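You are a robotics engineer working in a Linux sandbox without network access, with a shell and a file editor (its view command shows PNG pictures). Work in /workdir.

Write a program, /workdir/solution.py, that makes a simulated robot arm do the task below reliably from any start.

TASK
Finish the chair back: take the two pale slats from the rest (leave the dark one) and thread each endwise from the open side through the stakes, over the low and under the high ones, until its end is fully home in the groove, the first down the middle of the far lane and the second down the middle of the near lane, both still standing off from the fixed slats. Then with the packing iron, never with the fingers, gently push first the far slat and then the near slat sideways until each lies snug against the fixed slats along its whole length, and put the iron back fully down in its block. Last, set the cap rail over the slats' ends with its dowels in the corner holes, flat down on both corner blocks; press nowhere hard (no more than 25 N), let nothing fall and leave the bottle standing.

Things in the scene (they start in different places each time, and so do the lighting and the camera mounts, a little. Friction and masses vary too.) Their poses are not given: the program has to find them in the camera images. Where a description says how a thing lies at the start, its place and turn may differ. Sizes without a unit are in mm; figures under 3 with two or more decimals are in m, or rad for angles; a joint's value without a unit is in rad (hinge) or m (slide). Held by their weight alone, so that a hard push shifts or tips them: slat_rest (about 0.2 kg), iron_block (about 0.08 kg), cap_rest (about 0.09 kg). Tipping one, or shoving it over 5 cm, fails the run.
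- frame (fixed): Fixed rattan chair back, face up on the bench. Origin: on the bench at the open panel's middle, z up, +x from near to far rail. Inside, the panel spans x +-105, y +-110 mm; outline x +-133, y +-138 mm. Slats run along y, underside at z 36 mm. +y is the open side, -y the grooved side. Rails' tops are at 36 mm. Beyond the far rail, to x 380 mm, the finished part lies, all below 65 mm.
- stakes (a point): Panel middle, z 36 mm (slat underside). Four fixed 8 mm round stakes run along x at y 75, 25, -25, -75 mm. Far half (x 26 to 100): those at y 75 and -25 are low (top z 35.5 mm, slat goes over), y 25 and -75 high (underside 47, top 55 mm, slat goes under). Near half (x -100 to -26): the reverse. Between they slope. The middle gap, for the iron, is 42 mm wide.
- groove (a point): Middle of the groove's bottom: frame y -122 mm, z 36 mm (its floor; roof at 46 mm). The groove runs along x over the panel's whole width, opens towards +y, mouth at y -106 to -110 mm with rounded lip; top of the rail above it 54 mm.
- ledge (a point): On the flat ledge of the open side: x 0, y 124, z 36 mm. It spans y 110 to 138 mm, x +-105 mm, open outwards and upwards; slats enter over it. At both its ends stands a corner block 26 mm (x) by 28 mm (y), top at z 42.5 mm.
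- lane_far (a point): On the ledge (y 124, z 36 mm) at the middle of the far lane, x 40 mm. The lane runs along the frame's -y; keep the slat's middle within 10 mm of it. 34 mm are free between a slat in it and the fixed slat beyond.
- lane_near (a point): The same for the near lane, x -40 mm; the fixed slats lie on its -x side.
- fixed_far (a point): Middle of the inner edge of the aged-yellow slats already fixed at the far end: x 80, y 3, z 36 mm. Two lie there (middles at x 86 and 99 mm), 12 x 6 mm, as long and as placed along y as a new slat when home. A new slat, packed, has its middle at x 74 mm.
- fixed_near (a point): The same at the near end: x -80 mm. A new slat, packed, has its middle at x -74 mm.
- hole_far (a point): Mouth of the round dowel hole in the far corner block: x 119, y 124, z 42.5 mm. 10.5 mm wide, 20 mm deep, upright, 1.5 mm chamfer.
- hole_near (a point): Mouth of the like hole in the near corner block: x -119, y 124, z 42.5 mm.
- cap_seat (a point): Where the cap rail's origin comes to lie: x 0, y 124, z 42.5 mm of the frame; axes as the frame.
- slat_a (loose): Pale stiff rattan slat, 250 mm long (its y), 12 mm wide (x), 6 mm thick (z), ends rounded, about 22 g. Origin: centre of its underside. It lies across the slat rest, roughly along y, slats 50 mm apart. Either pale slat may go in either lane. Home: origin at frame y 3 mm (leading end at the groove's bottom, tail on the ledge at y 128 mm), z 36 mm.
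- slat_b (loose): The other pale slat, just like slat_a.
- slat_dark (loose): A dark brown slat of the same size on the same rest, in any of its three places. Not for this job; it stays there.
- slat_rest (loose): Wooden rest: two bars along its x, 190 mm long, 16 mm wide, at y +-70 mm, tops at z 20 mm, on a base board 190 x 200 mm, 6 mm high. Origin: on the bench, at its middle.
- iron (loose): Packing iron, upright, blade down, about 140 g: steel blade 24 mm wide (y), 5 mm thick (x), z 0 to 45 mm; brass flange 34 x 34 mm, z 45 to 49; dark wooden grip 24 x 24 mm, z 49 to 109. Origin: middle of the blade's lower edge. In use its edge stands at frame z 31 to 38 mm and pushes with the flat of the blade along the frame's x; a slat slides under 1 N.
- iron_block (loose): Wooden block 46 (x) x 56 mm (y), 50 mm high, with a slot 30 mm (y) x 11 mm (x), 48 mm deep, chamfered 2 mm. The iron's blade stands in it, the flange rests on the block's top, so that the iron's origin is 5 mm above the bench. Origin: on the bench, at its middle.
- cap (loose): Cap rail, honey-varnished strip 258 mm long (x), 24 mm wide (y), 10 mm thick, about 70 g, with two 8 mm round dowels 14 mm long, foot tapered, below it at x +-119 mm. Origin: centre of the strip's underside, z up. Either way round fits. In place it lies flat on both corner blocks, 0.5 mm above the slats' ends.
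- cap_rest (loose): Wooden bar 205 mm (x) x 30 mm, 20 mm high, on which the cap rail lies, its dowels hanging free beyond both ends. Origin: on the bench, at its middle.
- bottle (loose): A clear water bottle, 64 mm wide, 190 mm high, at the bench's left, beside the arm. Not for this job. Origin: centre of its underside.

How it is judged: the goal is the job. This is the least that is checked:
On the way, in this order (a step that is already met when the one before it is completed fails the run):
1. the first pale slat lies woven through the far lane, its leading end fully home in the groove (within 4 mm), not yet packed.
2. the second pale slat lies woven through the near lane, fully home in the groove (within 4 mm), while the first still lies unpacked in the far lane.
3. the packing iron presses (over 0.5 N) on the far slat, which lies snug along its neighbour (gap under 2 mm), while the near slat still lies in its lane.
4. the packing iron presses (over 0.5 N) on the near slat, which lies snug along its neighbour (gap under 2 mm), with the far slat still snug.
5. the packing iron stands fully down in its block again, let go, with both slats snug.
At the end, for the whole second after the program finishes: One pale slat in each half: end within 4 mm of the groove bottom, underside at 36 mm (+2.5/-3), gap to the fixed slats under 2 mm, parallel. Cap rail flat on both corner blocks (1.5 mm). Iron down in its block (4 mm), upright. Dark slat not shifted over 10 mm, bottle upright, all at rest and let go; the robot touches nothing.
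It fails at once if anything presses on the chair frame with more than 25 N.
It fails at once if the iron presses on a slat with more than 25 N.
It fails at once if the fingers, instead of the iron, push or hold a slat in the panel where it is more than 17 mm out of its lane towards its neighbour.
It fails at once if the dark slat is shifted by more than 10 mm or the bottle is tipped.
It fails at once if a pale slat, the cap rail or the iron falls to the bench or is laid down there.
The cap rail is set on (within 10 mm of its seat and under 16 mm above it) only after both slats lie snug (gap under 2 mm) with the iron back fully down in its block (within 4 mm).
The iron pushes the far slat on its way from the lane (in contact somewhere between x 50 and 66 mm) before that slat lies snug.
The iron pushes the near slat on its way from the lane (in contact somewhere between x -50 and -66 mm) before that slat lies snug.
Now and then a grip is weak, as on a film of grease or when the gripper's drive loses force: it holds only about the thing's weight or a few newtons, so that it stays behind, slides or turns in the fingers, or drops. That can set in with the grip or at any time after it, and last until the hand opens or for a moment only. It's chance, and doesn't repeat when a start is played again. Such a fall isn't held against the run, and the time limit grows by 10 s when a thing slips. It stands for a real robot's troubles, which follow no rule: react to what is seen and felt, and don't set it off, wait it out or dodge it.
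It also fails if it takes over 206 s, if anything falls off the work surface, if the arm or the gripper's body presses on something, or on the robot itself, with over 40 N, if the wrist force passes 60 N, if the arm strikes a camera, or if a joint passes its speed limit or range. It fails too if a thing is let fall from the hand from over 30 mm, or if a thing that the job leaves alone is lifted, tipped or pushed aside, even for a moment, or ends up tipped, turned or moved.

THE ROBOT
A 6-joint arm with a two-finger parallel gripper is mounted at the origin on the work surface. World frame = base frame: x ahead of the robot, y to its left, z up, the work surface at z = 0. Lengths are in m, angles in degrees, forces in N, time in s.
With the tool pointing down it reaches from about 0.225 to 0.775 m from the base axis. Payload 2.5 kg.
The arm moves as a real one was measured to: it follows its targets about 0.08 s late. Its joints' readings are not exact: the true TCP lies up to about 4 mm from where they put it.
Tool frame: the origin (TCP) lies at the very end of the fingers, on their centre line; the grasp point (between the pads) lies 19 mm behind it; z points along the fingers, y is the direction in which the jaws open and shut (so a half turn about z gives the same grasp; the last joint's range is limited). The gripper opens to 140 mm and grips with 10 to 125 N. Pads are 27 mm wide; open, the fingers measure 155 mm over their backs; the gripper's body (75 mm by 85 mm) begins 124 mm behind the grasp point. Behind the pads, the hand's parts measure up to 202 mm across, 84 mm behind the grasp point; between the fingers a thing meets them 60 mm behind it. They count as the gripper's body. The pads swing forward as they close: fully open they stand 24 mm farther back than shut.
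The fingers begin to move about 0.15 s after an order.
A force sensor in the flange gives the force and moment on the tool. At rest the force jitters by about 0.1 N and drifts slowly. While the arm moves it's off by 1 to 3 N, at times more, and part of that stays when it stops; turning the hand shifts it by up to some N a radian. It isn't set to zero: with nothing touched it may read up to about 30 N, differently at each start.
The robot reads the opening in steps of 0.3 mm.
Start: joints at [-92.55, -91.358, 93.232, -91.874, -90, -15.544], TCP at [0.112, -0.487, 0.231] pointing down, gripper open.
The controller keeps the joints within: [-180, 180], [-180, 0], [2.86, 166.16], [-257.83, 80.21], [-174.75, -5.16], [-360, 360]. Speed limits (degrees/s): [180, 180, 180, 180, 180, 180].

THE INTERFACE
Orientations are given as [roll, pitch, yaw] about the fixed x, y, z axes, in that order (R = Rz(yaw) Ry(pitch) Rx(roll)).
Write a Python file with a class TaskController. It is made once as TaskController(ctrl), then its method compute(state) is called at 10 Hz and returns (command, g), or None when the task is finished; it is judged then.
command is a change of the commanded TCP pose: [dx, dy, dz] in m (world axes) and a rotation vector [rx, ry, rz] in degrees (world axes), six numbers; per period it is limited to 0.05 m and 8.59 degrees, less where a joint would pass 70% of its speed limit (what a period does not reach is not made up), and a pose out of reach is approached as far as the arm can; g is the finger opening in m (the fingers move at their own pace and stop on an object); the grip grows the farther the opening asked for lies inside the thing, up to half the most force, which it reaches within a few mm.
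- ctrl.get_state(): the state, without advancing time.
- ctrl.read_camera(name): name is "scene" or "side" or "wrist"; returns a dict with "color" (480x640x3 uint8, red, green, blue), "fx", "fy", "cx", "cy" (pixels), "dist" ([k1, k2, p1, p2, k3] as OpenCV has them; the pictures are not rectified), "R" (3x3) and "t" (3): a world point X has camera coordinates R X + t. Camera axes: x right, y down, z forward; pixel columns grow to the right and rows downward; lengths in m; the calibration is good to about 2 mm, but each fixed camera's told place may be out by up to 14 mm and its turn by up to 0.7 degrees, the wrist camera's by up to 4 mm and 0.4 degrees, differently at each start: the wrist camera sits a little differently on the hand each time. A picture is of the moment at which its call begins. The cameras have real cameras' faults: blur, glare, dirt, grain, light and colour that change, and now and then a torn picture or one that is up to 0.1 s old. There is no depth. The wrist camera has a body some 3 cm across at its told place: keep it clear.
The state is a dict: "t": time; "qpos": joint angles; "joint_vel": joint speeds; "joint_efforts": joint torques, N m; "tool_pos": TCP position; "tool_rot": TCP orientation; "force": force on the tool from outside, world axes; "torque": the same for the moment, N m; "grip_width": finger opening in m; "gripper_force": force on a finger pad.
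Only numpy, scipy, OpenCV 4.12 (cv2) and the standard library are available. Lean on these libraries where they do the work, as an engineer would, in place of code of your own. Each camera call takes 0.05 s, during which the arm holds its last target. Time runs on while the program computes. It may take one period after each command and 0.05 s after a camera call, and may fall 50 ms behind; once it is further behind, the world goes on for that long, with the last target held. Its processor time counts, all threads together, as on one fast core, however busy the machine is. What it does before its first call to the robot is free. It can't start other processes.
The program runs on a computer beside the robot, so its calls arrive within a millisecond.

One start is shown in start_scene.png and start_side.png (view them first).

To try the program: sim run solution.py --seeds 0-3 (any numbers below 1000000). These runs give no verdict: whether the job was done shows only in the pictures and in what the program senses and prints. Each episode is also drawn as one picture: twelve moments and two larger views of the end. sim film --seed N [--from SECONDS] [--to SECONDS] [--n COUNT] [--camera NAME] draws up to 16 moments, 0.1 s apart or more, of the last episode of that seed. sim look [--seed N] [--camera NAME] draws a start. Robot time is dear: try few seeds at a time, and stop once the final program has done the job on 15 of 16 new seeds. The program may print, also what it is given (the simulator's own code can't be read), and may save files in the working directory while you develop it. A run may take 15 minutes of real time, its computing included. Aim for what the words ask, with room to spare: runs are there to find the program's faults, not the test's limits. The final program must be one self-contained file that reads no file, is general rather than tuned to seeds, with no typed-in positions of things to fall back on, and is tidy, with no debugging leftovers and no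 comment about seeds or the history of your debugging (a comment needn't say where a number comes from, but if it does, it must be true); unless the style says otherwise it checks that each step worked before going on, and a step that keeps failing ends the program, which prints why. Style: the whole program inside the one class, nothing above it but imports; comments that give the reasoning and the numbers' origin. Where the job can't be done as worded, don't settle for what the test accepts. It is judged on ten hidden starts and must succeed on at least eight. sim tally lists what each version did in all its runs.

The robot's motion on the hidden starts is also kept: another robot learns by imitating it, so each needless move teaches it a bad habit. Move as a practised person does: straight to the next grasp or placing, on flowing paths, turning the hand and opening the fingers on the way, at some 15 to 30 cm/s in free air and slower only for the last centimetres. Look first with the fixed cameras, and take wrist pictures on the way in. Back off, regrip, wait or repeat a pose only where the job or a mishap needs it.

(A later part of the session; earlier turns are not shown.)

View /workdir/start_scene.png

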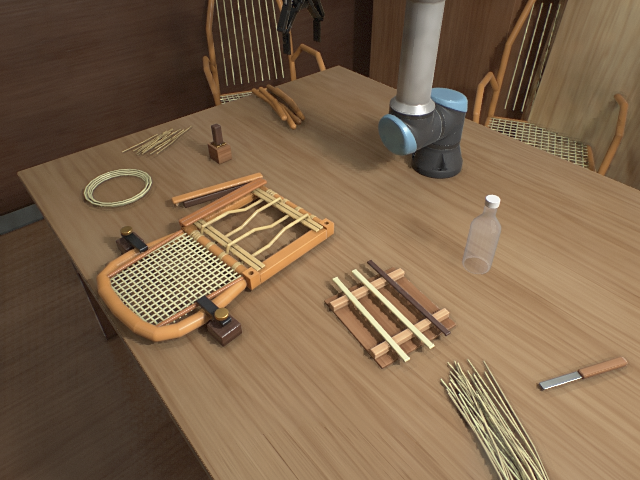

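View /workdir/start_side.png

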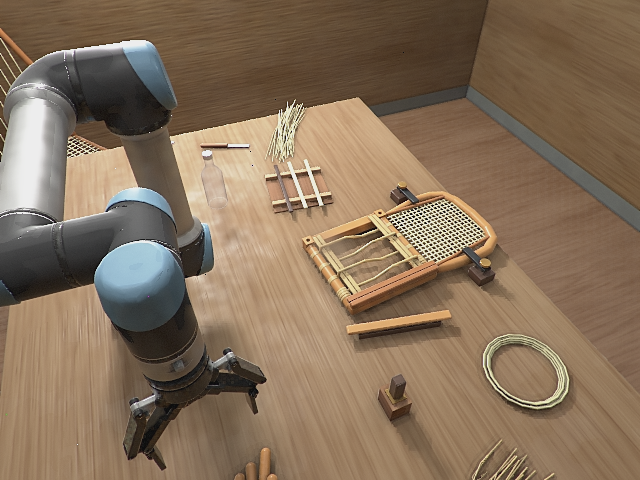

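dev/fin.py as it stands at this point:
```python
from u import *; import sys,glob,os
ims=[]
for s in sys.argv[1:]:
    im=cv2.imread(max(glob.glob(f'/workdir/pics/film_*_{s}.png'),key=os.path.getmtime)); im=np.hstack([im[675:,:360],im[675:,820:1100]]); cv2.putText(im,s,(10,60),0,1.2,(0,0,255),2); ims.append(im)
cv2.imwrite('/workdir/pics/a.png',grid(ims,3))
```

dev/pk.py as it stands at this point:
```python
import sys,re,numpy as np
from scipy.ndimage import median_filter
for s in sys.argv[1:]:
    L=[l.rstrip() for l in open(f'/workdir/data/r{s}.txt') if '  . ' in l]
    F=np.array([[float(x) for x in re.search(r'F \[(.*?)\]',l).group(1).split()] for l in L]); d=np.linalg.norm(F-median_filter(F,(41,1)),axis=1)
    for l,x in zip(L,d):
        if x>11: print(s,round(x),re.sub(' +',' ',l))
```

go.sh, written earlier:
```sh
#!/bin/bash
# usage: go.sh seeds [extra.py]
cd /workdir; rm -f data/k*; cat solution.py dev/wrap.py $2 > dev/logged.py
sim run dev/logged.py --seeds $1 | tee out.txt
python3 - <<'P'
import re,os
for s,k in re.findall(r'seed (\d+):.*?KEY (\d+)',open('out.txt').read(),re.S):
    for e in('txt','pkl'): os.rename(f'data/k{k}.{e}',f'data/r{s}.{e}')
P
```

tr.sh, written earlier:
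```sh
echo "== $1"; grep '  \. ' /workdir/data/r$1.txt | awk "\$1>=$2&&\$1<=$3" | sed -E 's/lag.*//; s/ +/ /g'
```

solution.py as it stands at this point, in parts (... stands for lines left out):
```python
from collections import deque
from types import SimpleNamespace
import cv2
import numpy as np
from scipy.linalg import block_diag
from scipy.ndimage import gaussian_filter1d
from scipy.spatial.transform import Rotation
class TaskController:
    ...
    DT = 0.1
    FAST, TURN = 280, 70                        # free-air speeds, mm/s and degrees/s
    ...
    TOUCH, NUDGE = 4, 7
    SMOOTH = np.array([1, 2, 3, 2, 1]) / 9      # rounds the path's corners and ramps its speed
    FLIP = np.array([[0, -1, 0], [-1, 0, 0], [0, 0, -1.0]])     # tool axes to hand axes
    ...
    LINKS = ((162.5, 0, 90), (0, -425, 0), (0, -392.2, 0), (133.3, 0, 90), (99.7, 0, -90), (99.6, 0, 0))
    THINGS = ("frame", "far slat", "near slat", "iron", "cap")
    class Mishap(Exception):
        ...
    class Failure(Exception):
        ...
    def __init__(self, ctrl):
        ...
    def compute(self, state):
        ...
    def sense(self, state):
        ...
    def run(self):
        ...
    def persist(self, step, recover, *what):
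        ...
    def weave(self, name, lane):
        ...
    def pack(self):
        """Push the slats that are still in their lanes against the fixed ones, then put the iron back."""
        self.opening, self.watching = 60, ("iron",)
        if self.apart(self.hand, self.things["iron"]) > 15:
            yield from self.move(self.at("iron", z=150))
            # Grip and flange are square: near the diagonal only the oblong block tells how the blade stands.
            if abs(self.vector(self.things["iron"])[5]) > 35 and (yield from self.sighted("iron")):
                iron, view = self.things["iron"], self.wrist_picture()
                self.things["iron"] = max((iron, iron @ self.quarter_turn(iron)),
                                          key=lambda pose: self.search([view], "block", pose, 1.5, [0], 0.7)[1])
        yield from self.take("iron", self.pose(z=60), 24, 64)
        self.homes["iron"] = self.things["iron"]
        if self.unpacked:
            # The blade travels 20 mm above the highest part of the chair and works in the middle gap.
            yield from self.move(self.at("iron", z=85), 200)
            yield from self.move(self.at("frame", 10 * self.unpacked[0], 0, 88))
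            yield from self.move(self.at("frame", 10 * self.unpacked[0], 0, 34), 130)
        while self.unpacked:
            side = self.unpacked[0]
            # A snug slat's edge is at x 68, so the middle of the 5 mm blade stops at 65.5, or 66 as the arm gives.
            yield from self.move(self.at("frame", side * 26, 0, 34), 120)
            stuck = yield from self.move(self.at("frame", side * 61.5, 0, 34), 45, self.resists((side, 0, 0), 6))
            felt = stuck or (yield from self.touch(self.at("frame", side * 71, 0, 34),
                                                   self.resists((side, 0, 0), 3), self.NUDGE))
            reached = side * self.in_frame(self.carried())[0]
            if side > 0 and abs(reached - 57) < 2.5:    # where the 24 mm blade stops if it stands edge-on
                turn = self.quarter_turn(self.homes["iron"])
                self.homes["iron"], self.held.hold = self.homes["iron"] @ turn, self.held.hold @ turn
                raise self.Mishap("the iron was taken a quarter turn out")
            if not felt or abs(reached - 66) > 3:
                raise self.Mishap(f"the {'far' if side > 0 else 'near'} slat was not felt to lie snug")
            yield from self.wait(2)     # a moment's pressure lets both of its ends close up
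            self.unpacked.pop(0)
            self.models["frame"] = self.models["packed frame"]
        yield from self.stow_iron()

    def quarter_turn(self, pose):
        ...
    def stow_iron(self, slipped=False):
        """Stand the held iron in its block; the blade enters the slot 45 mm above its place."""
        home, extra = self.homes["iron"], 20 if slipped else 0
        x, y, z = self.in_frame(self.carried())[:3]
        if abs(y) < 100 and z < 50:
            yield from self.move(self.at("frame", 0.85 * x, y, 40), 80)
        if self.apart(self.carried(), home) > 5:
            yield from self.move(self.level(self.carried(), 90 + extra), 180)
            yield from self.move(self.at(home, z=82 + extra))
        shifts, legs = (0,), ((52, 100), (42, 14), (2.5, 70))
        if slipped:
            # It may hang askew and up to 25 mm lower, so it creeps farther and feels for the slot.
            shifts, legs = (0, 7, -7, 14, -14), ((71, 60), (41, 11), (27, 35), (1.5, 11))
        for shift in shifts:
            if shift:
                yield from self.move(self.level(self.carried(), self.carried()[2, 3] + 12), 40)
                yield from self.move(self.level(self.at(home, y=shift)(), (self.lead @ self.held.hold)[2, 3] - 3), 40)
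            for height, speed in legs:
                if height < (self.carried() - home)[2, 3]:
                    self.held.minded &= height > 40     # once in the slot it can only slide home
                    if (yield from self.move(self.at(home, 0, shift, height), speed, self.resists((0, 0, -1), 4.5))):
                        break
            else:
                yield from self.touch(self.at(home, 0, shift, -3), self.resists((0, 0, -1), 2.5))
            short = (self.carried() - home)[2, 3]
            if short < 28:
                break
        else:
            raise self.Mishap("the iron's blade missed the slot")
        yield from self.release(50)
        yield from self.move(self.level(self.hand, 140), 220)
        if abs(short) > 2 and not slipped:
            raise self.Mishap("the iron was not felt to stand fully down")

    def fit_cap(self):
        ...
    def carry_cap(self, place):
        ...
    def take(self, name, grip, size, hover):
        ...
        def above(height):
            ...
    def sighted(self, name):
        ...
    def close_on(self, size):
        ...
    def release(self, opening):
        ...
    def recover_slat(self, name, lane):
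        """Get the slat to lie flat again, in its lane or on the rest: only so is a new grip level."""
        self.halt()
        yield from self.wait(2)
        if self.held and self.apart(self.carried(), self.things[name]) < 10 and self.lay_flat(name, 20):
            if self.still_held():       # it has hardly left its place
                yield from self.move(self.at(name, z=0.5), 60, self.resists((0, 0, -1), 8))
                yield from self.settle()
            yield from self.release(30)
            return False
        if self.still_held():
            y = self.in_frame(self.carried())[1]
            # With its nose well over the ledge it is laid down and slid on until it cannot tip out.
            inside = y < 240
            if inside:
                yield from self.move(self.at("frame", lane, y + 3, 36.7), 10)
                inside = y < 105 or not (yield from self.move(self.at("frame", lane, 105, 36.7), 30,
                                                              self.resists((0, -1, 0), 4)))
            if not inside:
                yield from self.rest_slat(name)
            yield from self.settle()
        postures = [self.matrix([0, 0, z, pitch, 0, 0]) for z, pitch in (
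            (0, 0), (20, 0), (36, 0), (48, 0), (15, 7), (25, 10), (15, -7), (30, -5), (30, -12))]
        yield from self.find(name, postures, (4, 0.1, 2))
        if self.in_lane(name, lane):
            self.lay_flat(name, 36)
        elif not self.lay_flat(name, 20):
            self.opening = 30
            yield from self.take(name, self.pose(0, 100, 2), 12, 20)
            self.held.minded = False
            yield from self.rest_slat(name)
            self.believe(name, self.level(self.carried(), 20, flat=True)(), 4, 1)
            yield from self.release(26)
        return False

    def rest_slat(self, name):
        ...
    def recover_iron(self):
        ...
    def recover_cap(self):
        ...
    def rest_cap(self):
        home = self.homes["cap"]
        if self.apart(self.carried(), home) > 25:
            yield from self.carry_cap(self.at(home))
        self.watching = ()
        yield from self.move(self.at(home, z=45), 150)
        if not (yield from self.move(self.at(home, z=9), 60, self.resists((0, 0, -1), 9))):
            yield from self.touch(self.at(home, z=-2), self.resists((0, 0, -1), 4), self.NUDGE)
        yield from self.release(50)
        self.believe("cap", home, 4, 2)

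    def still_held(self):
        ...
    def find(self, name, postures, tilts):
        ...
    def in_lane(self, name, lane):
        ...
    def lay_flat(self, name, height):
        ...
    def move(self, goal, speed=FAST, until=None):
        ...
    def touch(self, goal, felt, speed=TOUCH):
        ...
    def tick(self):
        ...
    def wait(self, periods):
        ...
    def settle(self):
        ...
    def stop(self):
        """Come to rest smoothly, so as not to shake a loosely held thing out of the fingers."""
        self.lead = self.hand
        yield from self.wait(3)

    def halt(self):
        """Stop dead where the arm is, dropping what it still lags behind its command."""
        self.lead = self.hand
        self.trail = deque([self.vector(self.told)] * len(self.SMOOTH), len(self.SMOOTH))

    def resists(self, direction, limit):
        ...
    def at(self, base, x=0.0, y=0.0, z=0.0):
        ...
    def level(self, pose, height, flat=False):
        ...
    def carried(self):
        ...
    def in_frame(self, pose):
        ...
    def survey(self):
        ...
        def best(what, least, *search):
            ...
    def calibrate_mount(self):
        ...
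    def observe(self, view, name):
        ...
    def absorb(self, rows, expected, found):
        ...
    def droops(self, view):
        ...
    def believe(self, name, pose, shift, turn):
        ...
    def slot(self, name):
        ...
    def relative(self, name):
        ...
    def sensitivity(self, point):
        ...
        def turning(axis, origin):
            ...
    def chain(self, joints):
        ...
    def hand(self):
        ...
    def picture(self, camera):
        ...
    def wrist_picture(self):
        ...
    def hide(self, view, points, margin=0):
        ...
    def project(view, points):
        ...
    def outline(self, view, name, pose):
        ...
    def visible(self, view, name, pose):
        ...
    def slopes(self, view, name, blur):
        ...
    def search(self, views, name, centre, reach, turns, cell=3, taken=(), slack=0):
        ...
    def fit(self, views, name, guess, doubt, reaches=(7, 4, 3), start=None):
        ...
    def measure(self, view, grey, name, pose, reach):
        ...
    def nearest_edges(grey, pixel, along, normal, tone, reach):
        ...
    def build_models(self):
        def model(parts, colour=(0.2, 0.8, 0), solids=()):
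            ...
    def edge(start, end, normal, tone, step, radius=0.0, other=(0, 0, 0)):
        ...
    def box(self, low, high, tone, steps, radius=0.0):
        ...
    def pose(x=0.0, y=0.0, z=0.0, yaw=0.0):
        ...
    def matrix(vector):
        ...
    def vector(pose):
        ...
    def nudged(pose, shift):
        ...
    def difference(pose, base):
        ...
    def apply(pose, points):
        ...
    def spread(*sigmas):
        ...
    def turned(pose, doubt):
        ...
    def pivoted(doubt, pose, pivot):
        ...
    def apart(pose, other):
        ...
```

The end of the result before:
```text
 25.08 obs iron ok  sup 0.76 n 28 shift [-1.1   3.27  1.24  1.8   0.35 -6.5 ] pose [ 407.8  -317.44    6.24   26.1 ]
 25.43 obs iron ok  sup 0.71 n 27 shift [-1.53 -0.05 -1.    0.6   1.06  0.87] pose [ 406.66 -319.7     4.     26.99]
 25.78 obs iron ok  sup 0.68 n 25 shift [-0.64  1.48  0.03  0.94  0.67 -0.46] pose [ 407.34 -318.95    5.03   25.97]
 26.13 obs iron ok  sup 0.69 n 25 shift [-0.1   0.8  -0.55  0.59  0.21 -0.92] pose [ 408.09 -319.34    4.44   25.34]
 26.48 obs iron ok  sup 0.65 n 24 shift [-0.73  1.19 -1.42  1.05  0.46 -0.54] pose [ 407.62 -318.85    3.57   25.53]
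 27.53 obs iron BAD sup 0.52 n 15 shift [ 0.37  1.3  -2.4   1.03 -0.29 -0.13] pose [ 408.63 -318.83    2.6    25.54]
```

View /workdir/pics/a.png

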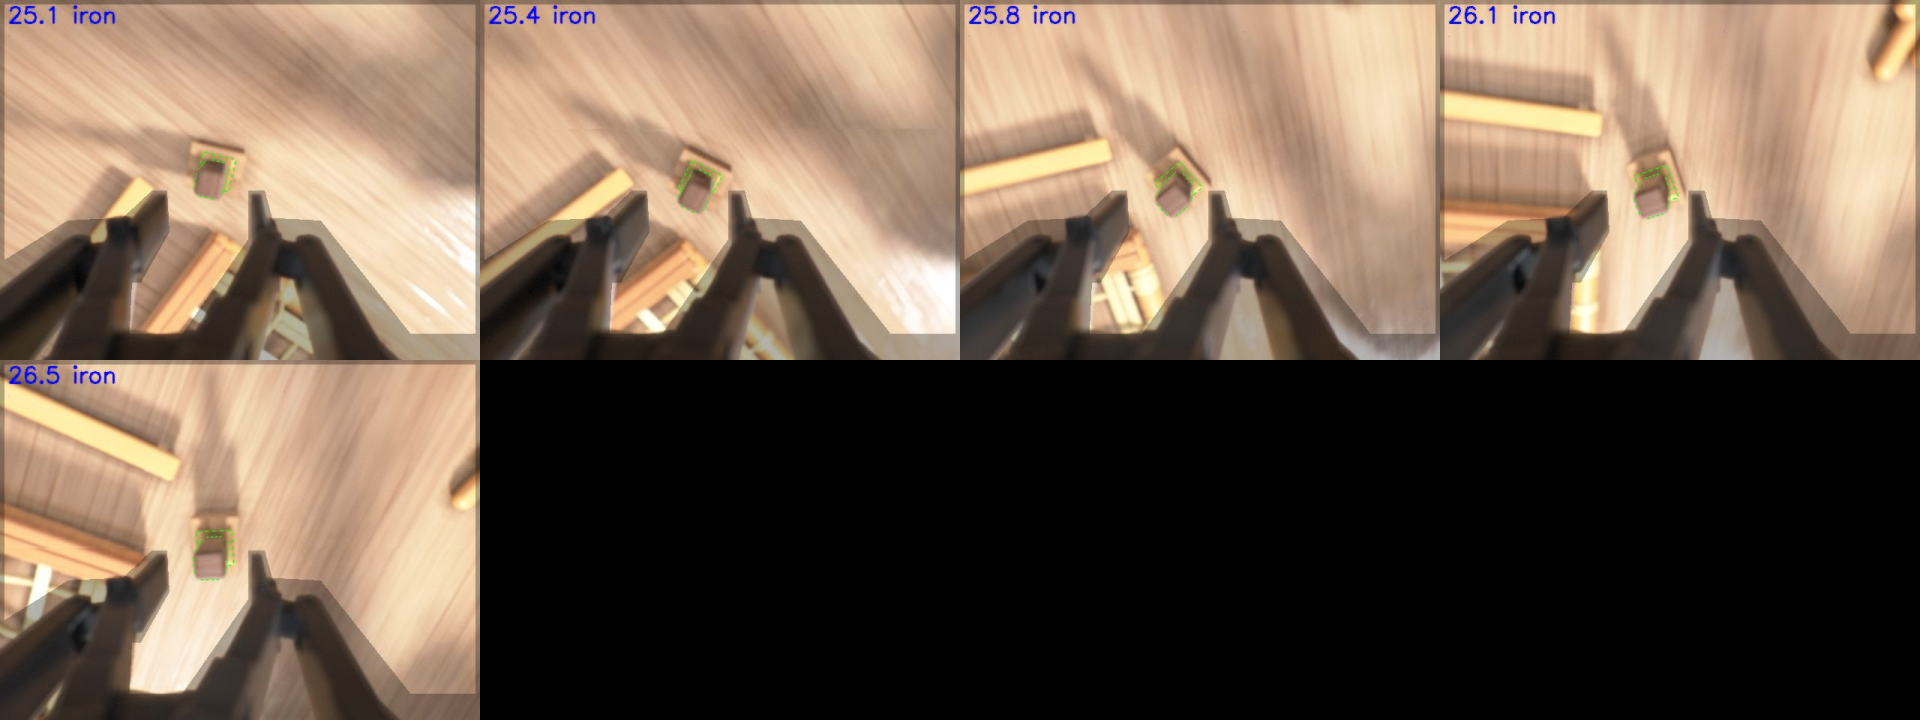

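```bash
cd /workdir; sim run solution.py --seeds 200-207 | grep -v -E "printed|drawn" | sed 's/peaks.*limit)://'; cd dev; python3 fin.py 200 201 202 203 204 205 206 207
```

View /workdir/pics/a.png

```text
seed 200: ran (48.57 s, 0.57 s of it while the program computed)
   {'wrist_N': 7.14, 'joint_speed': 0.37}
    47.3 s: the chair back is finished
seed 201: ran (50.29 s, 0.54 s of it while the program computed)
   {'wrist_N': 9.2, 'joint_speed': 0.34}
    15.8 s: the grip on the near slat gave way
    49.0 s: the chair back is finished
seed 202: ran (77.08 s, 1.32 s of it while the program computed)
   {'wrist_N': 17.51, 'joint_speed': 0.49}
    16.7 s: the grip on the near slat gave way
    38.3 s: the grip on the iron gave way
    44.7 s: the grip on the iron gave way
    75.8 s: the chair back is finished
seed 203: ran (53.03 s, 0.53 s of it while the program computed)
   {'wrist_N': 7.3, 'joint_speed': 0.34}
    41.2 s: the grip on the cap gave way
    51.7 s: the chair back is finished
seed 204: ran (50.18 s, 0.43 s of it while the program computed)
   {'wrist_N': 35.29, 'joint_speed': 0.38}
    25.3 s: the grip on the iron gave way
    48.9 s: the chair back is finished
seed 205: ran (49.34 s, 0.59 s of it while the program computed)
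   {'wrist_N': 7.45, 'joint_speed': 0.28}
    48.0 s: the chair back is finished
seed 206: ran (47.31 s, 0.51 s of it while the program computed)
   {'wrist_N': 6.25, 'joint_speed': 0.33}
    46.0 s: the chair back is finished
seed 207: ran (52.28 s, 0.58 s of it while the program computed)
   {'wrist_N': 9.65, 'joint_speed': 0.44}
    6.5 s: the grip on the far slat gave way
    18.3 s: the grip on the near slat gave way
    51.0 s: the chair back is finished
8 run
```

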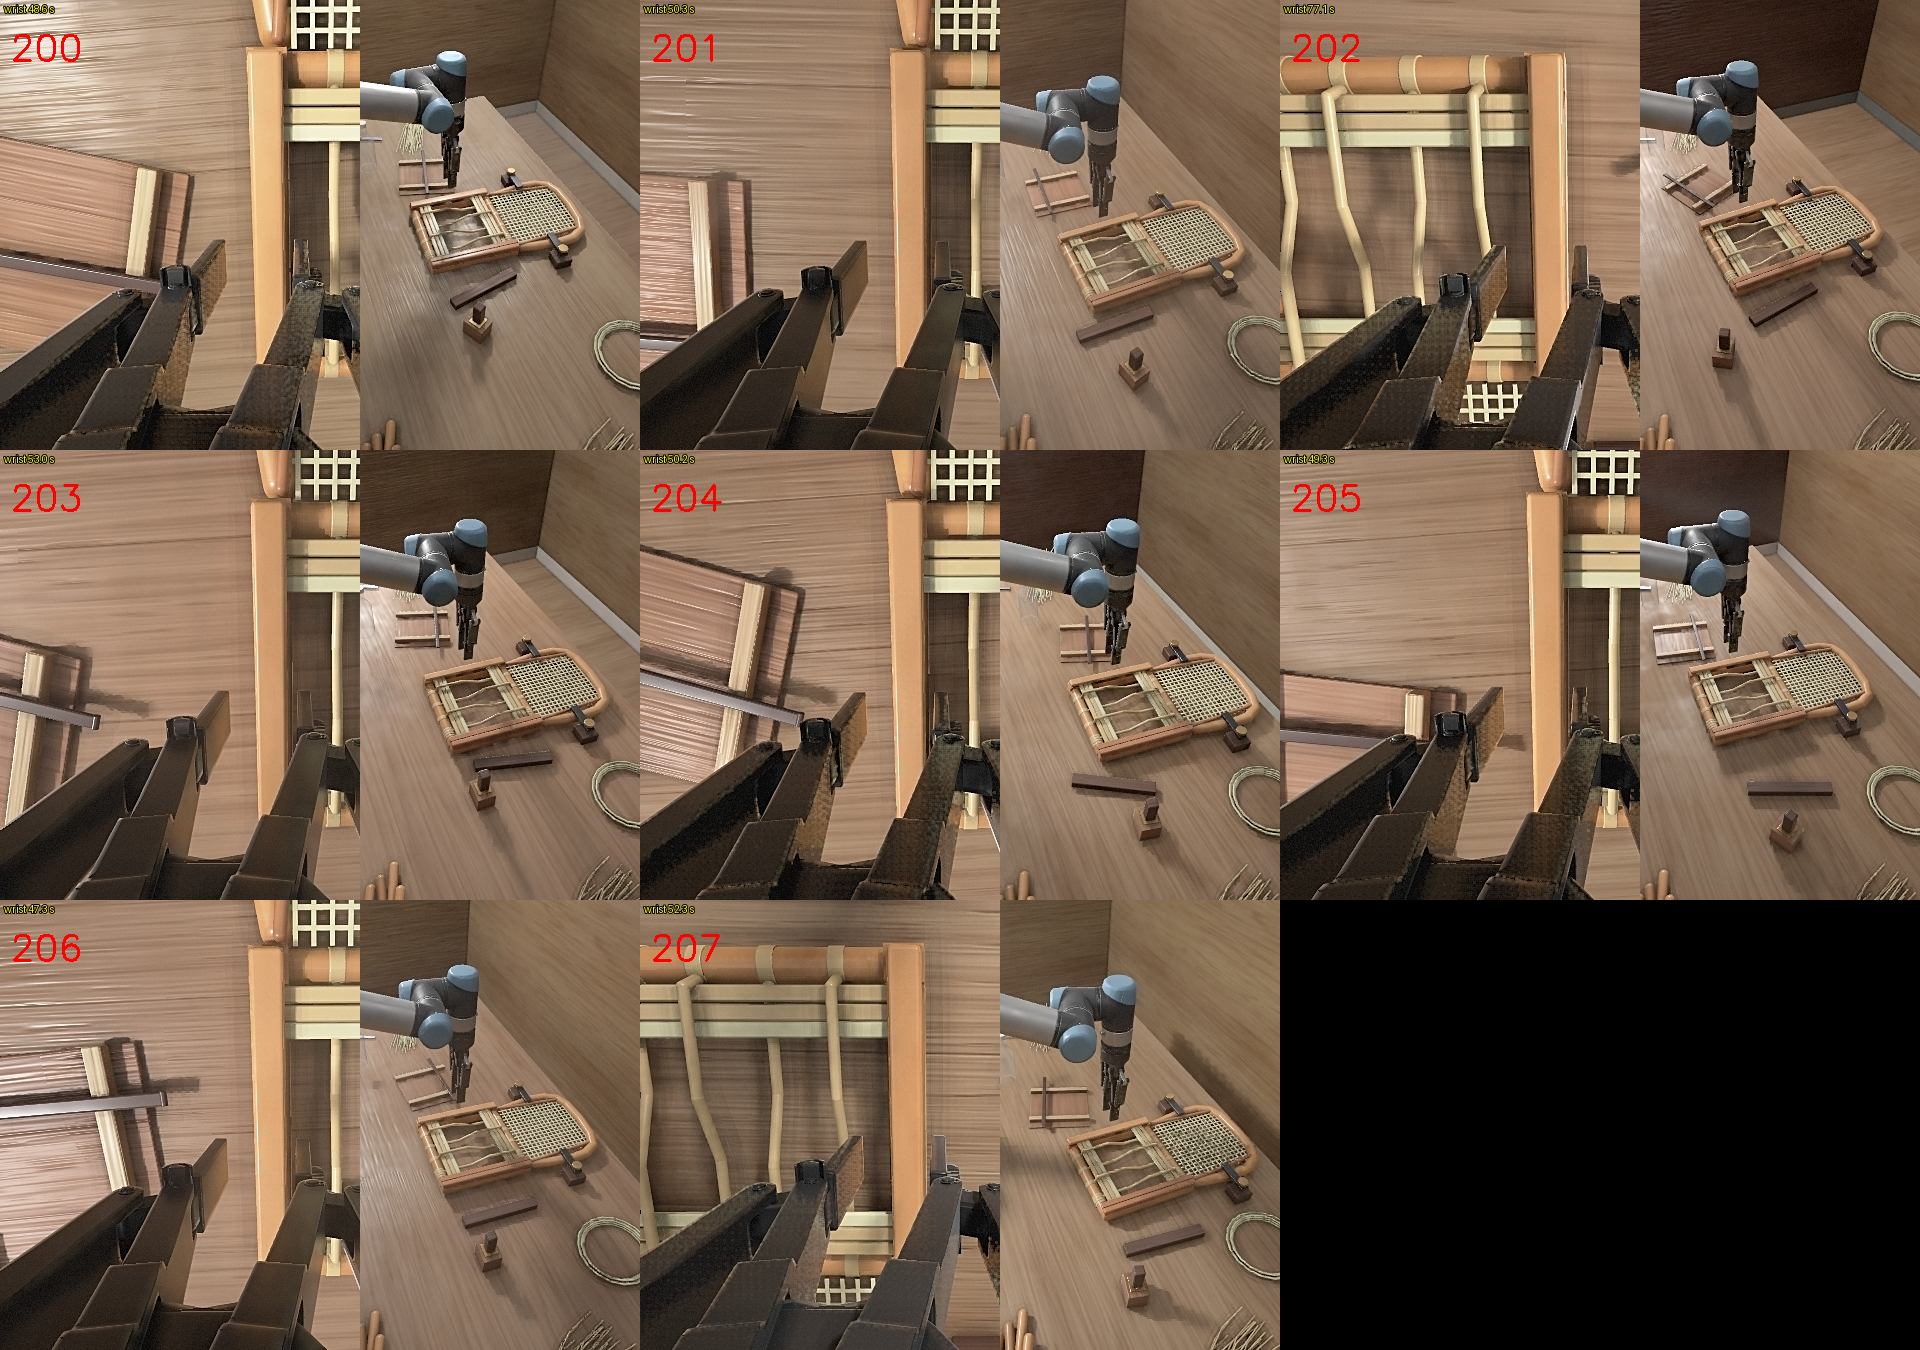

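```bash
cd /workdir; sim film --seed 204 --from 25.0 --to 26.5 --n 16 --camera wrist
```

```text
picture: /workdir/pics/part_0_204.png
```

View /workdir/pics/part_0_204.png

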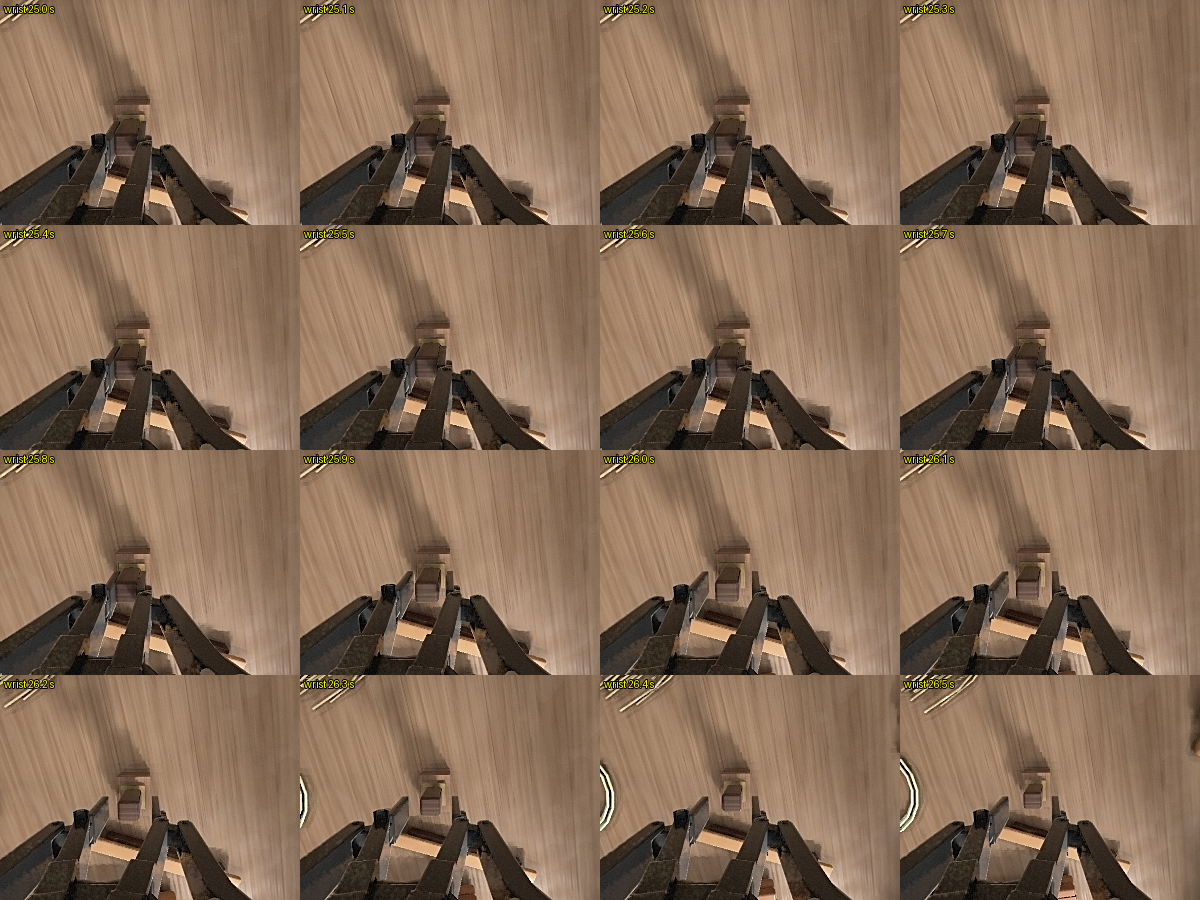

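```bash
cd /workdir; python3 - <<'P'
s=open('solution.py').read()
def r(a,b):
    global s
    assert s.count(a)==1,a
    s=s.replace(a,b)
r('''        self.lead = self.hand
        yield from self.wait(3)
''','''        # Height once gained is kept, because the thing may have slid lower meanwhile.
        rise = max(0, (self.sent - self.told)[2, 3])
        self.lead = self.pose(z=rise) @ self.hand
        for place in self.trail:
            place[2] = self.told[2, 3] + rise
        yield from self.wait(3)
''')
r('''        yield from self.move(self.at(home, z=45), 150)
        if not (yield from self.move(self.at(home, z=9), 60, self.resists((0, 0, -1), 9))):
''','''        height = (self.lead @ self.held.hold - home)[2, 3]
        yield from self.move(self.at(home, z=min(height, 45)), 150)
        yield from self.move(self.at(home, z=min(height, 18)), 60)
        if not (yield from self.move(self.at(home, z=min(height, 7)), 15, self.resists((0, 0, -1), 6))):
''')
r('''        yield from self.move(self.at(home, z=min(height, 45)), 150)
        yield from self.move(self.at(home, z=min(height, 18)), 60)
        if not (yield from self.move(self.at(home, z=min(height, 7)), 15, self.resists((0, 0, -1), 6))):
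''','''        for z, speed in ((45, 150), (18, 60), (7, 15)):
            if (yield from self.move(self.at(home, z=min(height, z)), speed, self.resists((0, 0, -1), 8))):
                break
        else:
''')
open('solution.py','w').write(s)
P
sed -n '/def rest_cap/,/def still_held/p' solution.py; awk 'length>120' solution.py
cd dev; cat > f5.py <<'P'
TaskController.FAULTS=[('iron',lambda p,s:True,25,2),('iron',lambda p,s:p[2]>6,25,2),('iron',lambda p,s:p[2]>15,24.3,1),('cap',lambda p,s:True,24.5,2),('cap',lambda p,s:p[2]>21,23.6,2),('cap',lambda p,s:p[2]>50,23.5,99)]
P
./go.sh 204-205 dev/f5.py | grep -v -E "KEY|printed|drawn|offsets"; python3 pk.py 204 205
```

```text
    def rest_cap(self):
        home = self.homes["cap"]
        if self.apart(self.carried(), home) > 25:
            yield from self.carry_cap(self.at(home))
        self.watching = ()
        height = (self.lead @ self.held.hold - home)[2, 3]
        for z, speed in ((45, 150), (18, 60), (7, 15)):
            if (yield from self.move(self.at(home, z=min(height, z)), speed, self.resists((0, 0, -1), 8))):
                break
        else:
            yield from self.touch(self.at(home, z=-2), self.resists((0, 0, -1), 4), self.NUDGE)
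        yield from self.release(50)
        self.believe("cap", home, 4, 2)

    def still_held(self):
seed 204: ran (51.82 s, 0.52 s of it while the program computed)
  peaks (forces smoothed over 0.04 s; joint_speed as a share of its limit): {'wrist_N': 56.37, 'joint_speed': 0.28}
      rel far slat [39.97  3.44 36.66  0.07  0.01  0.02]
      rel near slat [-40.03   2.73  36.61   0.08   0.01   0.02]
    25.4 INJECT iron 25 2 [ -87.57 -324.59    5.05   -0.03   -0.01   -8.12]
    25.6 s: the grip on the iron gave way
      rel iron [ -87.57 -324.63   14.61   -0.03   -0.01   -8.12]
    29.4 INJECT iron 25 2 [ -87.3  -324.17    8.96    0.03    0.04   -8.01]
    29.6 s: the grip on the iron gave way
    37.5 s: the iron's blade missed the slot
    44.5 s: the iron's blade missed the slot
    50.5 s: the iron's blade missed the slot
    50.5 s: giving up: the iron's blade missed the slot, at the fifth try
seed 205: ran (60.58 s, 0.57 s of it while the program computed)
  peaks (forces smoothed over 0.04 s; joint_speed as a share of its limit): {'wrist_N': 55.17, 'joint_speed': 0.27}
      rel far slat [39.97  2.75 36.66  0.08  0.01  0.02]
      rel near slat [-40.04   2.72  36.64   0.08   0.01   0.02]
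    27.1 INJECT iron 25 2 [ -52.98 -418.9     4.97   -0.01    0.     31.31]
    27.3 s: the grip on the iron gave way
      rel iron [ -52.97 -418.93   14.49   -0.01    0.     31.31]
    31.1 INJECT iron 25 2 [ -53.27 -417.97    8.88    0.07    0.01   30.77]
    31.3 s: the grip on the iron gave way
    39.3 s: the iron's blade missed the slot
    49.2 s: the iron's blade missed the slot
    59.3 s: the iron's blade missed the slot
    59.3 s: giving up: the iron's blade missed the slot, at the fifth try
2 run
204 53  40.82 . stow_iron:193 [ -85. -319.3 151. -0.4 -0.3 -8. ] F [ 2.9 1.8 41.8] w 20.2 g 61.6
204 29  40.92 . stow_iron:193 [ -84.1 -320. 151.2 -0.6 -0.6 -8. ] F [ 4.5 2.7 18.2] w 20.2 g 59.8
204 46  43.12 . stow_iron:193 [ -84. -312.1 150.6 -0.3 -0.3 -8. ] F [ 2.5 4.7 34.6] w 20.2 g 61.9
204 32  43.22 . stow_iron:193 [ -83.3 -312.5 150.9 -0.5 -0.5 -8. ] F [ 1.3 5.3 20.6] w 20.2 g 61.2
204 18  44.52 . stow_iron:198 [ -89.1 -338. 151.5 -0. -0. -8. ] F [3.1 3.5 6.5] w 20.2 g 59.7
204 15  44.62 . stow_iron:198 [ -88.6 -338.8 151.3 -0.2 -0.2 -8. ] F [2.2 3.2 4.1] w 20.2 g 59.2
204 54  45.62 . stow_iron:193 [ -86.1 -325.9 150.3 -0.3 -0.3 -8. ] F [-0.1 4.4 42.4] w 20.2 g 64.1
204 29  45.72 . stow_iron:193 [ -85.5 -326.5 150.5 -0.5 -0.5 -8. ] F [ 1.8 4.6 18.2] w 20.2 g 61.7
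204 13  46.62 . stow_iron:193 [ -85.7 -318.3 151.3 -0.2 -0.2 -8. ] F [2.1 2.6 1.6] w 20.2 g 59.4
204 54  47.62 . stow_iron:193 [ -87.1 -332.7 150. -0.3 -0.3 -8. ] F [ 0.3 6.4 42.3] w 20.2 g 65.2
204 29  47.72 . stow_iron:193 [ -86.4 -333.2 150.3 -0.5 -0.5 -8. ] F [ 2.8 5.3 18.1] w 20.2 g 62.7
204 55  49.02 . stow_iron:193 [ -84. -312. 149.6 -0.3 -0.3 -8. ] F [ 0.7 6.5 43.7] w 20.2 g 66.9
204 29  49.12 . stow_iron:193 [ -83.1 -312.4 149.9 -0.5 -0.5 -8. ] F [ 3. 4.8 17.6] w 20.2 g 64.1
204 51  50.52 . stow_iron:198 [ -88. -339.6 149.3 -0.3 -0.3 -8. ] F [ 1.9 5.6 40.2] w 20.2 g 68.3
205 21  31.88 . stow_iron:193 [ -52.8 -419. 107.6 -0.1 0. 30.8] F [ 6.9 -3.4 10.9] w 20.2 g 57.6
205 11  31.98 . stow_iron:193 [ -52.8 -419.2 107.8 -0.2 0. 30.8] F [ 8.1 -3.2 0.9] w 20.2 g 56.7
205 54  42.58 . stow_iron:193 [ -55.3 -414.1 150.9 -0.5 -0. 30.8] F [ 9.7 -3.6 43.7] w 20.2 g 60.8
205 29  42.67 . stow_iron:193 [ -54.5 -414.6 151. -0.8 -0.1 30.8] F [11.4 -2.8 18.1] w 20.2 g 59.3
205 57  44.88 . stow_iron:193 [ -58.9 -407.8 150.6 -0.5 -0.1 30.8] F [ 8.5 0.1 46.5] w 20.2 g 62.1
205 31  44.98 . stow_iron:193 [ -58.3 -408.4 150.9 -0.7 -0.1 30.8] F [ 8.9 -1.8 20. ] w 20.2 g 60.1
205 19  49.17 . stow_iron:198 [ -45.6 -430.8 107.3 -0.1 -0. 30.8] F [ 7.8 -2.1 8. ] w 20.2 g 58.8
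205 13  49.27 . stow_iron:198 [ -45.5 -431. 107.5 -0.2 -0. 30.8] F [ 8.6 -2.5 2.3] w 20.2 g 58.2
205 52  52.58 . stow_iron:193 [ -55.4 -413.9 150.2 -0.5 -0. 30.8] F [ 9.6 -2.8 41.3] w 20.2 g 62.1
205 29  52.67 . stow_iron:193 [ -54.7 -414.4 150.5 -0.7 -0.1 30.8] F [ 9.8 -2.6 18.4] w 20.2 g 60.3
205 41  53.67 . stow_iron:193 [ -48.3 -425.8 149.1 -0.4 -0. 30.8] F [11.5 -5.7 30.3] w 20.2 g 61.5
205 23  53.77 . stow_iron:193 [ -47.7 -426.3 149.1 -0.7 -0.1 30.8] F [11.8 -4.6 12.4] w 20.2 g 60.3
205 22  54.98 . stow_iron:193 [ -59.9 -406.7 150.9 -0. 0. 30.8] F [11.6 -4.1 11.1] w 20.2 g 60.4
205 14  55.08 . stow_iron:193 [ -59.5 -407.1 150.9 -0.3 -0. 30.8] F [10.1 -3.3 3.8] w 20.2 g 59.6
205 17  59.27 . stow_iron:198 [ -45.6 -430.7 107.2 -0.1 -0. 30.8] F [ 8.5 -2.3 6.4] w 20.2 g 59.6
```

```bash
cd /workdir/dev; bash tr.sh 204 25.3 26.6; bash tr.sh 204 29.2 30.5
```

```text
== 204
 25.32 . touch:478 [ -87.6 -324.6 65.2 -0. -0. -8.1] F [ 3.3 1.3 -8.5] w 22.9 g 61.2
 25.42 . pack:152 [ -87.6 -324.6 65.2 -0. -0. -8.1] F [ 3.1 1.3 -8.6] w 22.9 g 61.2
 25.52 . pack:152 [ -87.7 -324.4 65.6 -0. 0. -8.1] F [ 3.6 1.5 -11.5] w 22.9 g 60.8
 25.62 . pack:152 [ -87.8 -324.4 69.2 0. 0. -8.1] F [ 4.4 1.6 -10.8] w 24.8 g 0.0
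 25.72 . pack:152 [ -87.5 -324.8 74.2 -0.1 -0. -8.1] F [ 3.9 1.2 -9.1] w 25.1 g 0.0
 25.82 . pack:152 [ -87.6 -324.6 74.6 -0. -0. -8.1] F [ 3.7 1.6 -9.8] w 25.1 g 0.0
 25.92 . stow_iron:198 [ -87.5 -324.7 74.9 -0. -0. -8.1] F [ 3.5 2.2 -10.2] w 22.3 g 61.1
 26.02 . stow_iron:198 [ -87.6 -324.6 74.8 -0. -0. -8.1] F [ 3.6 1.4 -6.9] w 22.3 g 61.3
 26.12 . stow_iron:198 [ -87.6 -324.7 74.7 -0. -0. -8.1] F [ 2.9 2.2 -3.9] w 22.3 g 61.6
 26.22 . stow_iron:198 [ -87.6 -324.7 74.8 -0. -0. -8.1] F [ 3.1 2. -6.8] w 22.3 g 61.5
 26.32 . stow_iron:208 [ -87.6 -324.7 74.8 -0. -0. -8.1] F [ 3.8 1.5 -9.9] w 32.2 g 0.0
 26.42 . stow_iron:208 [ -87.6 -324.6 75.4 -0. 0. -8.1] F [ 3.7 1.2 -10.2] w 49.9 g 0.0
 26.52 . stow_iron:208 [ -87.7 -324.5 79.1 -0. 0. -8.1] F [ 3.7 1.5 -10.9] w 49.9 g 0.0
== 204
 29.22 . pack:152 [ -87.1 -324.6 65.1 -0. -0. -8. ] F [ 3.2 1.6 -8.3] w 22.9 g 61.1
 29.32 . pack:152 [ -87.2 -324.4 65.6 -0. 0. -8. ] F [ 3.1 1.5 -11.9] w 22.9 g 60.8
 29.42 . pack:152 [ -87.3 -324.3 69.1 0. 0. -8. ] F [ 3.4 2.1 -12.5] w 22.9 g 60.8
 29.52 . pack:152 [ -87.3 -324.2 78. 0. 0.1 -8. ] F [ 3.6 1.4 -13. ] w 22.9 g 60.8
 29.62 . pack:153 [ -87.2 -324.4 93.3 0. 0. -8. ] F [ 3.7 1.2 -10.2] w 24.8 g 0.0
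 29.72 . pack:153 [ -86.6 -325.1 106.9 -0.1 -0.1 -8. ] F [ 3.1 1.1 -7.8] w 25.1 g 0.2
 29.82 . pack:153 [ -87. -324.7 107.8 -0.1 -0. -8. ] F [ 3.3 1.1 -10. ] w 25.1 g 0.2
 29.92 . stow_iron:198 [ -87. -324.8 108. -0.1 -0. -8. ] F [ 2.9 1.8 -6.3] w 20.2 g 54.3
 30.02 . stow_iron:198 [ -87. -324.7 108. -0. -0. -8. ] F [ 2.8 1.5 -5.2] w 20.2 g 56.4
 30.12 . stow_iron:193 [ -87. -324.8 107.9 -0.1 -0. -8. ] F [ 2.1 2.1 -0.6] w 20.2 g 56.8
 30.22 . stow_iron:193 [ -86.9 -324.8 108.1 -0.1 -0.1 -8. ] F [ 2.9 2.1 -6.5] w 20.2 g 56.3
 30.32 . stow_iron:193 [ -87.1 -324.7 108.6 -0. -0. -8. ] F [ 4. 1.5 -11.6] w 20.2 g 56.1
 30.42 . stow_iron:194 [ -87.1 -324.7 110.2 -0. -0. -8. ] F [ 3.8 1.6 -12.1] w 20.2 g 56.1
```

```bash
cd /workdir; python3 - <<'P'
s=open('solution.py').read()
def r(a,b):
    global s
    assert s.count(a)==1,a
    s=s.replace(a,b)
r('''        if self.still_held():
            yield from self.stow_iron(slipped=True)
''','''        if self.still_held():
            # The jaws were measured to close 1 mm for each 16 mm it slides down; a little less is counted.
            slid = np.clip(13 * (self.held.width - self.width), 0, 40)
            self.held.hold, self.held.width = self.pose(z=-slid) @ self.held.hold, min(self.width, self.held.width)
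            yield from self.stow_iron(slipped=True)
''')
r('''            yield from self.move(self.at("iron", z=85), 200)
''','''            yield from self.move(self.at("iron", z=45), 110)
            yield from self.move(self.at("iron", z=85), 200)
''')
r("may hang askew and up to 25 mm lower,","may hang askew and up to 25 mm lower still,")
open('solution.py','w').write(s)
P
awk 'length>120' solution.py
cd dev; cat > f5.py <<'P'
TaskController.FAULTS=[('iron',lambda p,s:p[2]>6,25,2),('iron',lambda p,s:p[2]>(15,25)[s.key%2],25,2),('iron',lambda p,s:p[2]>45,23.9,2),('cap',lambda p,s:True,24.5,2),('cap',lambda p,s:p[2]>21,23.6,2),('cap',lambda p,s:p[2]>50,23.5,99)]
P
./go.sh 204-205 dev/f5.py | grep -v -E "KEY|printed|drawn|offsets"; python3 pk.py 204 205
```

```text
seed 204: ran (97.8 s, 0.45 s of it while the program computed)
  peaks (forces smoothed over 0.04 s; joint_speed as a share of its limit): {'wrist_N': 16.18, 'joint_speed': 0.37}
    6.5 s: the grip on the far slat gave way
      rel far slat [ 50.95 320.34  20.45  -0.01   0.01 -16.44]
      rel far slat [39.97  3.92 36.74  0.05  0.01  0.01]
      rel near slat [-40.03   3.01  36.77   0.03   0.     0.  ]
    27.9 INJECT iron 25 2 [ -88.29 -323.95    6.98    0.01    0.03   -6.79]
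    28.1 s: the grip on the iron gave way
      rel iron [ -87.95 -324.52    7.58   -0.07   -0.04   -6.79]
    32.2 INJECT iron 25 2 [ -87.62 -324.51   30.3     0.01    0.02   -7.1 ]
    32.4 s: the grip on the iron gave way
    40.5 s: the iron's blade missed the slot
      rel iron [ -87.4  -324.8    14.15   -0.05   -0.03   -7.1 ]
    52.9 INJECT iron 23.9 2 [ -88.21 -326.49   57.3    -0.01   -0.     -6.88]
    53.0 s: the grip on the iron gave way
      rel iron [ -88.35 -327.71   10.14   -0.08   -0.06   -6.89]
      rel iron [ -87.56 -324.85    4.87   -0.03   -0.03   -7.12]
    77.5 INJECT cap 24.5 2 [-121.18 -200.39   19.88   -0.05   -0.01  -24.99]
    77.8 s: the grip on the cap gave way
      rel cap [-121.3  -200.24   30.57   -0.04    0.03  -24.99]
    80.0 INJECT cap 23.6 2 [-121.47 -199.63   24.43   -0.04    0.06  -24.83]
    80.2 s: the grip on the cap gave way
      rel cap [-121.27 -199.93   19.81   -0.08   -0.01  -24.84]
    85.4 INJECT cap 23.5 99 [-120.72 -198.17   52.61   -0.06    0.07  -24.74]
    85.6 s: the grip on the cap gave way
      rel cap [-120.87 -199.33   19.3    -0.1    -0.02  -24.81]
      rel cap [ -0.04 124.    41.88  -0.     0.     0.  ]
    96.5 s: the chair back is finished
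seed 205: ran (85.76 s, 0.46 s of it while the program computed)
  peaks (forces smoothed over 0.04 s; joint_speed as a share of its limit): {'wrist_N': 10.9, 'joint_speed': 0.31}
      rel far slat [39.97  2.55 36.71  0.06  0.    0.01]
      rel near slat [-40.04   2.56  36.69   0.06   0.01   0.01]
    27.1 INJECT iron 25 2 [ -53.59 -418.88    6.96    0.04    0.01   31.53]
    27.3 s: the grip on the iron gave way
      rel iron [ -53.19 -419.45    7.56   -0.07   -0.     31.53]
    31.0 s: the grip on the iron gave way
      rel iron [ -53.27 -419.21    4.78    0.      0.01   30.53]
    35.4 INJECT iron 25 2 [ -53.23 -418.68   19.67    0.04    0.01   29.94]
    35.6 s: the grip on the iron gave way
      rel iron [ -52.35 -419.04   13.94   -0.08   -0.05   29.95]
    39.8 INJECT iron 23.9 2 [ -53.44 -417.6    57.28    0.01    0.01   29.02]
    40.0 s: the grip on the iron gave way
      rel iron [ -53.62 -418.48    4.89   -0.      0.01   29.1 ]
      rel iron [ -53.47 -418.11    4.83   -0.01    0.01   28.33]
    65.4 INJECT cap 24.5 2 [   8.71 -310.07   19.88   -0.03   -0.02  -17.46]
    65.6 s: the grip on the cap gave way
      rel cap [   8.47 -310.01   30.54   -0.02    0.03  -17.47]
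    67.8 INJECT cap 23.6 2 [   7.77 -308.82   24.36   -0.01    0.07  -17.44]
    68.0 s: the grip on the cap gave way
      rel cap [   8.11 -309.07   19.83   -0.05   -0.02  -17.43]
    73.1 INJECT cap 23.5 99 [   8.65 -306.75   52.57   -0.02    0.07  -17.37]
    73.3 s: the grip on the cap gave way
      rel cap [   8.98 -307.95   19.34   -0.07   -0.02  -17.4 ]
      rel cap [ -0.01 123.9   41.66  -0.01  -0.    -0.  ]
    84.5 s: the chair back is finished
2 run
204 15  34.65 . stow_iron:194 [ -86.4 -318. 114.1 -0.1 -0.1 -7.1] F [1.5 4.8 4.6] w 18.0 g 7.0
204 14  38.45 . stow_iron:194 [ -85.6 -311. 114.1 -0.1 -0.1 -7.1] F [1.3 4.4 3.9] w 18.0 g 6.6
204 16  59.65 . stow_iron:199 [ -88.3 -326.5 70.2 -0.1 -0.1 -6.9] F [-0.1 5.6 5.1] w 22.6 g 64.0
204 13  89.05 . touch:482 [-120.7 -199.4 21.5 -0. 0.1 65.2] F [-0.3 4.5 1.7] w 23.6 g 7.8
205 12  76.66 . touch:482 [ 9.2 -308. 21.6 -0.1 0.1 72.6] F [ 6.5 -1. 1.3] w 23.6 g 7.8
```

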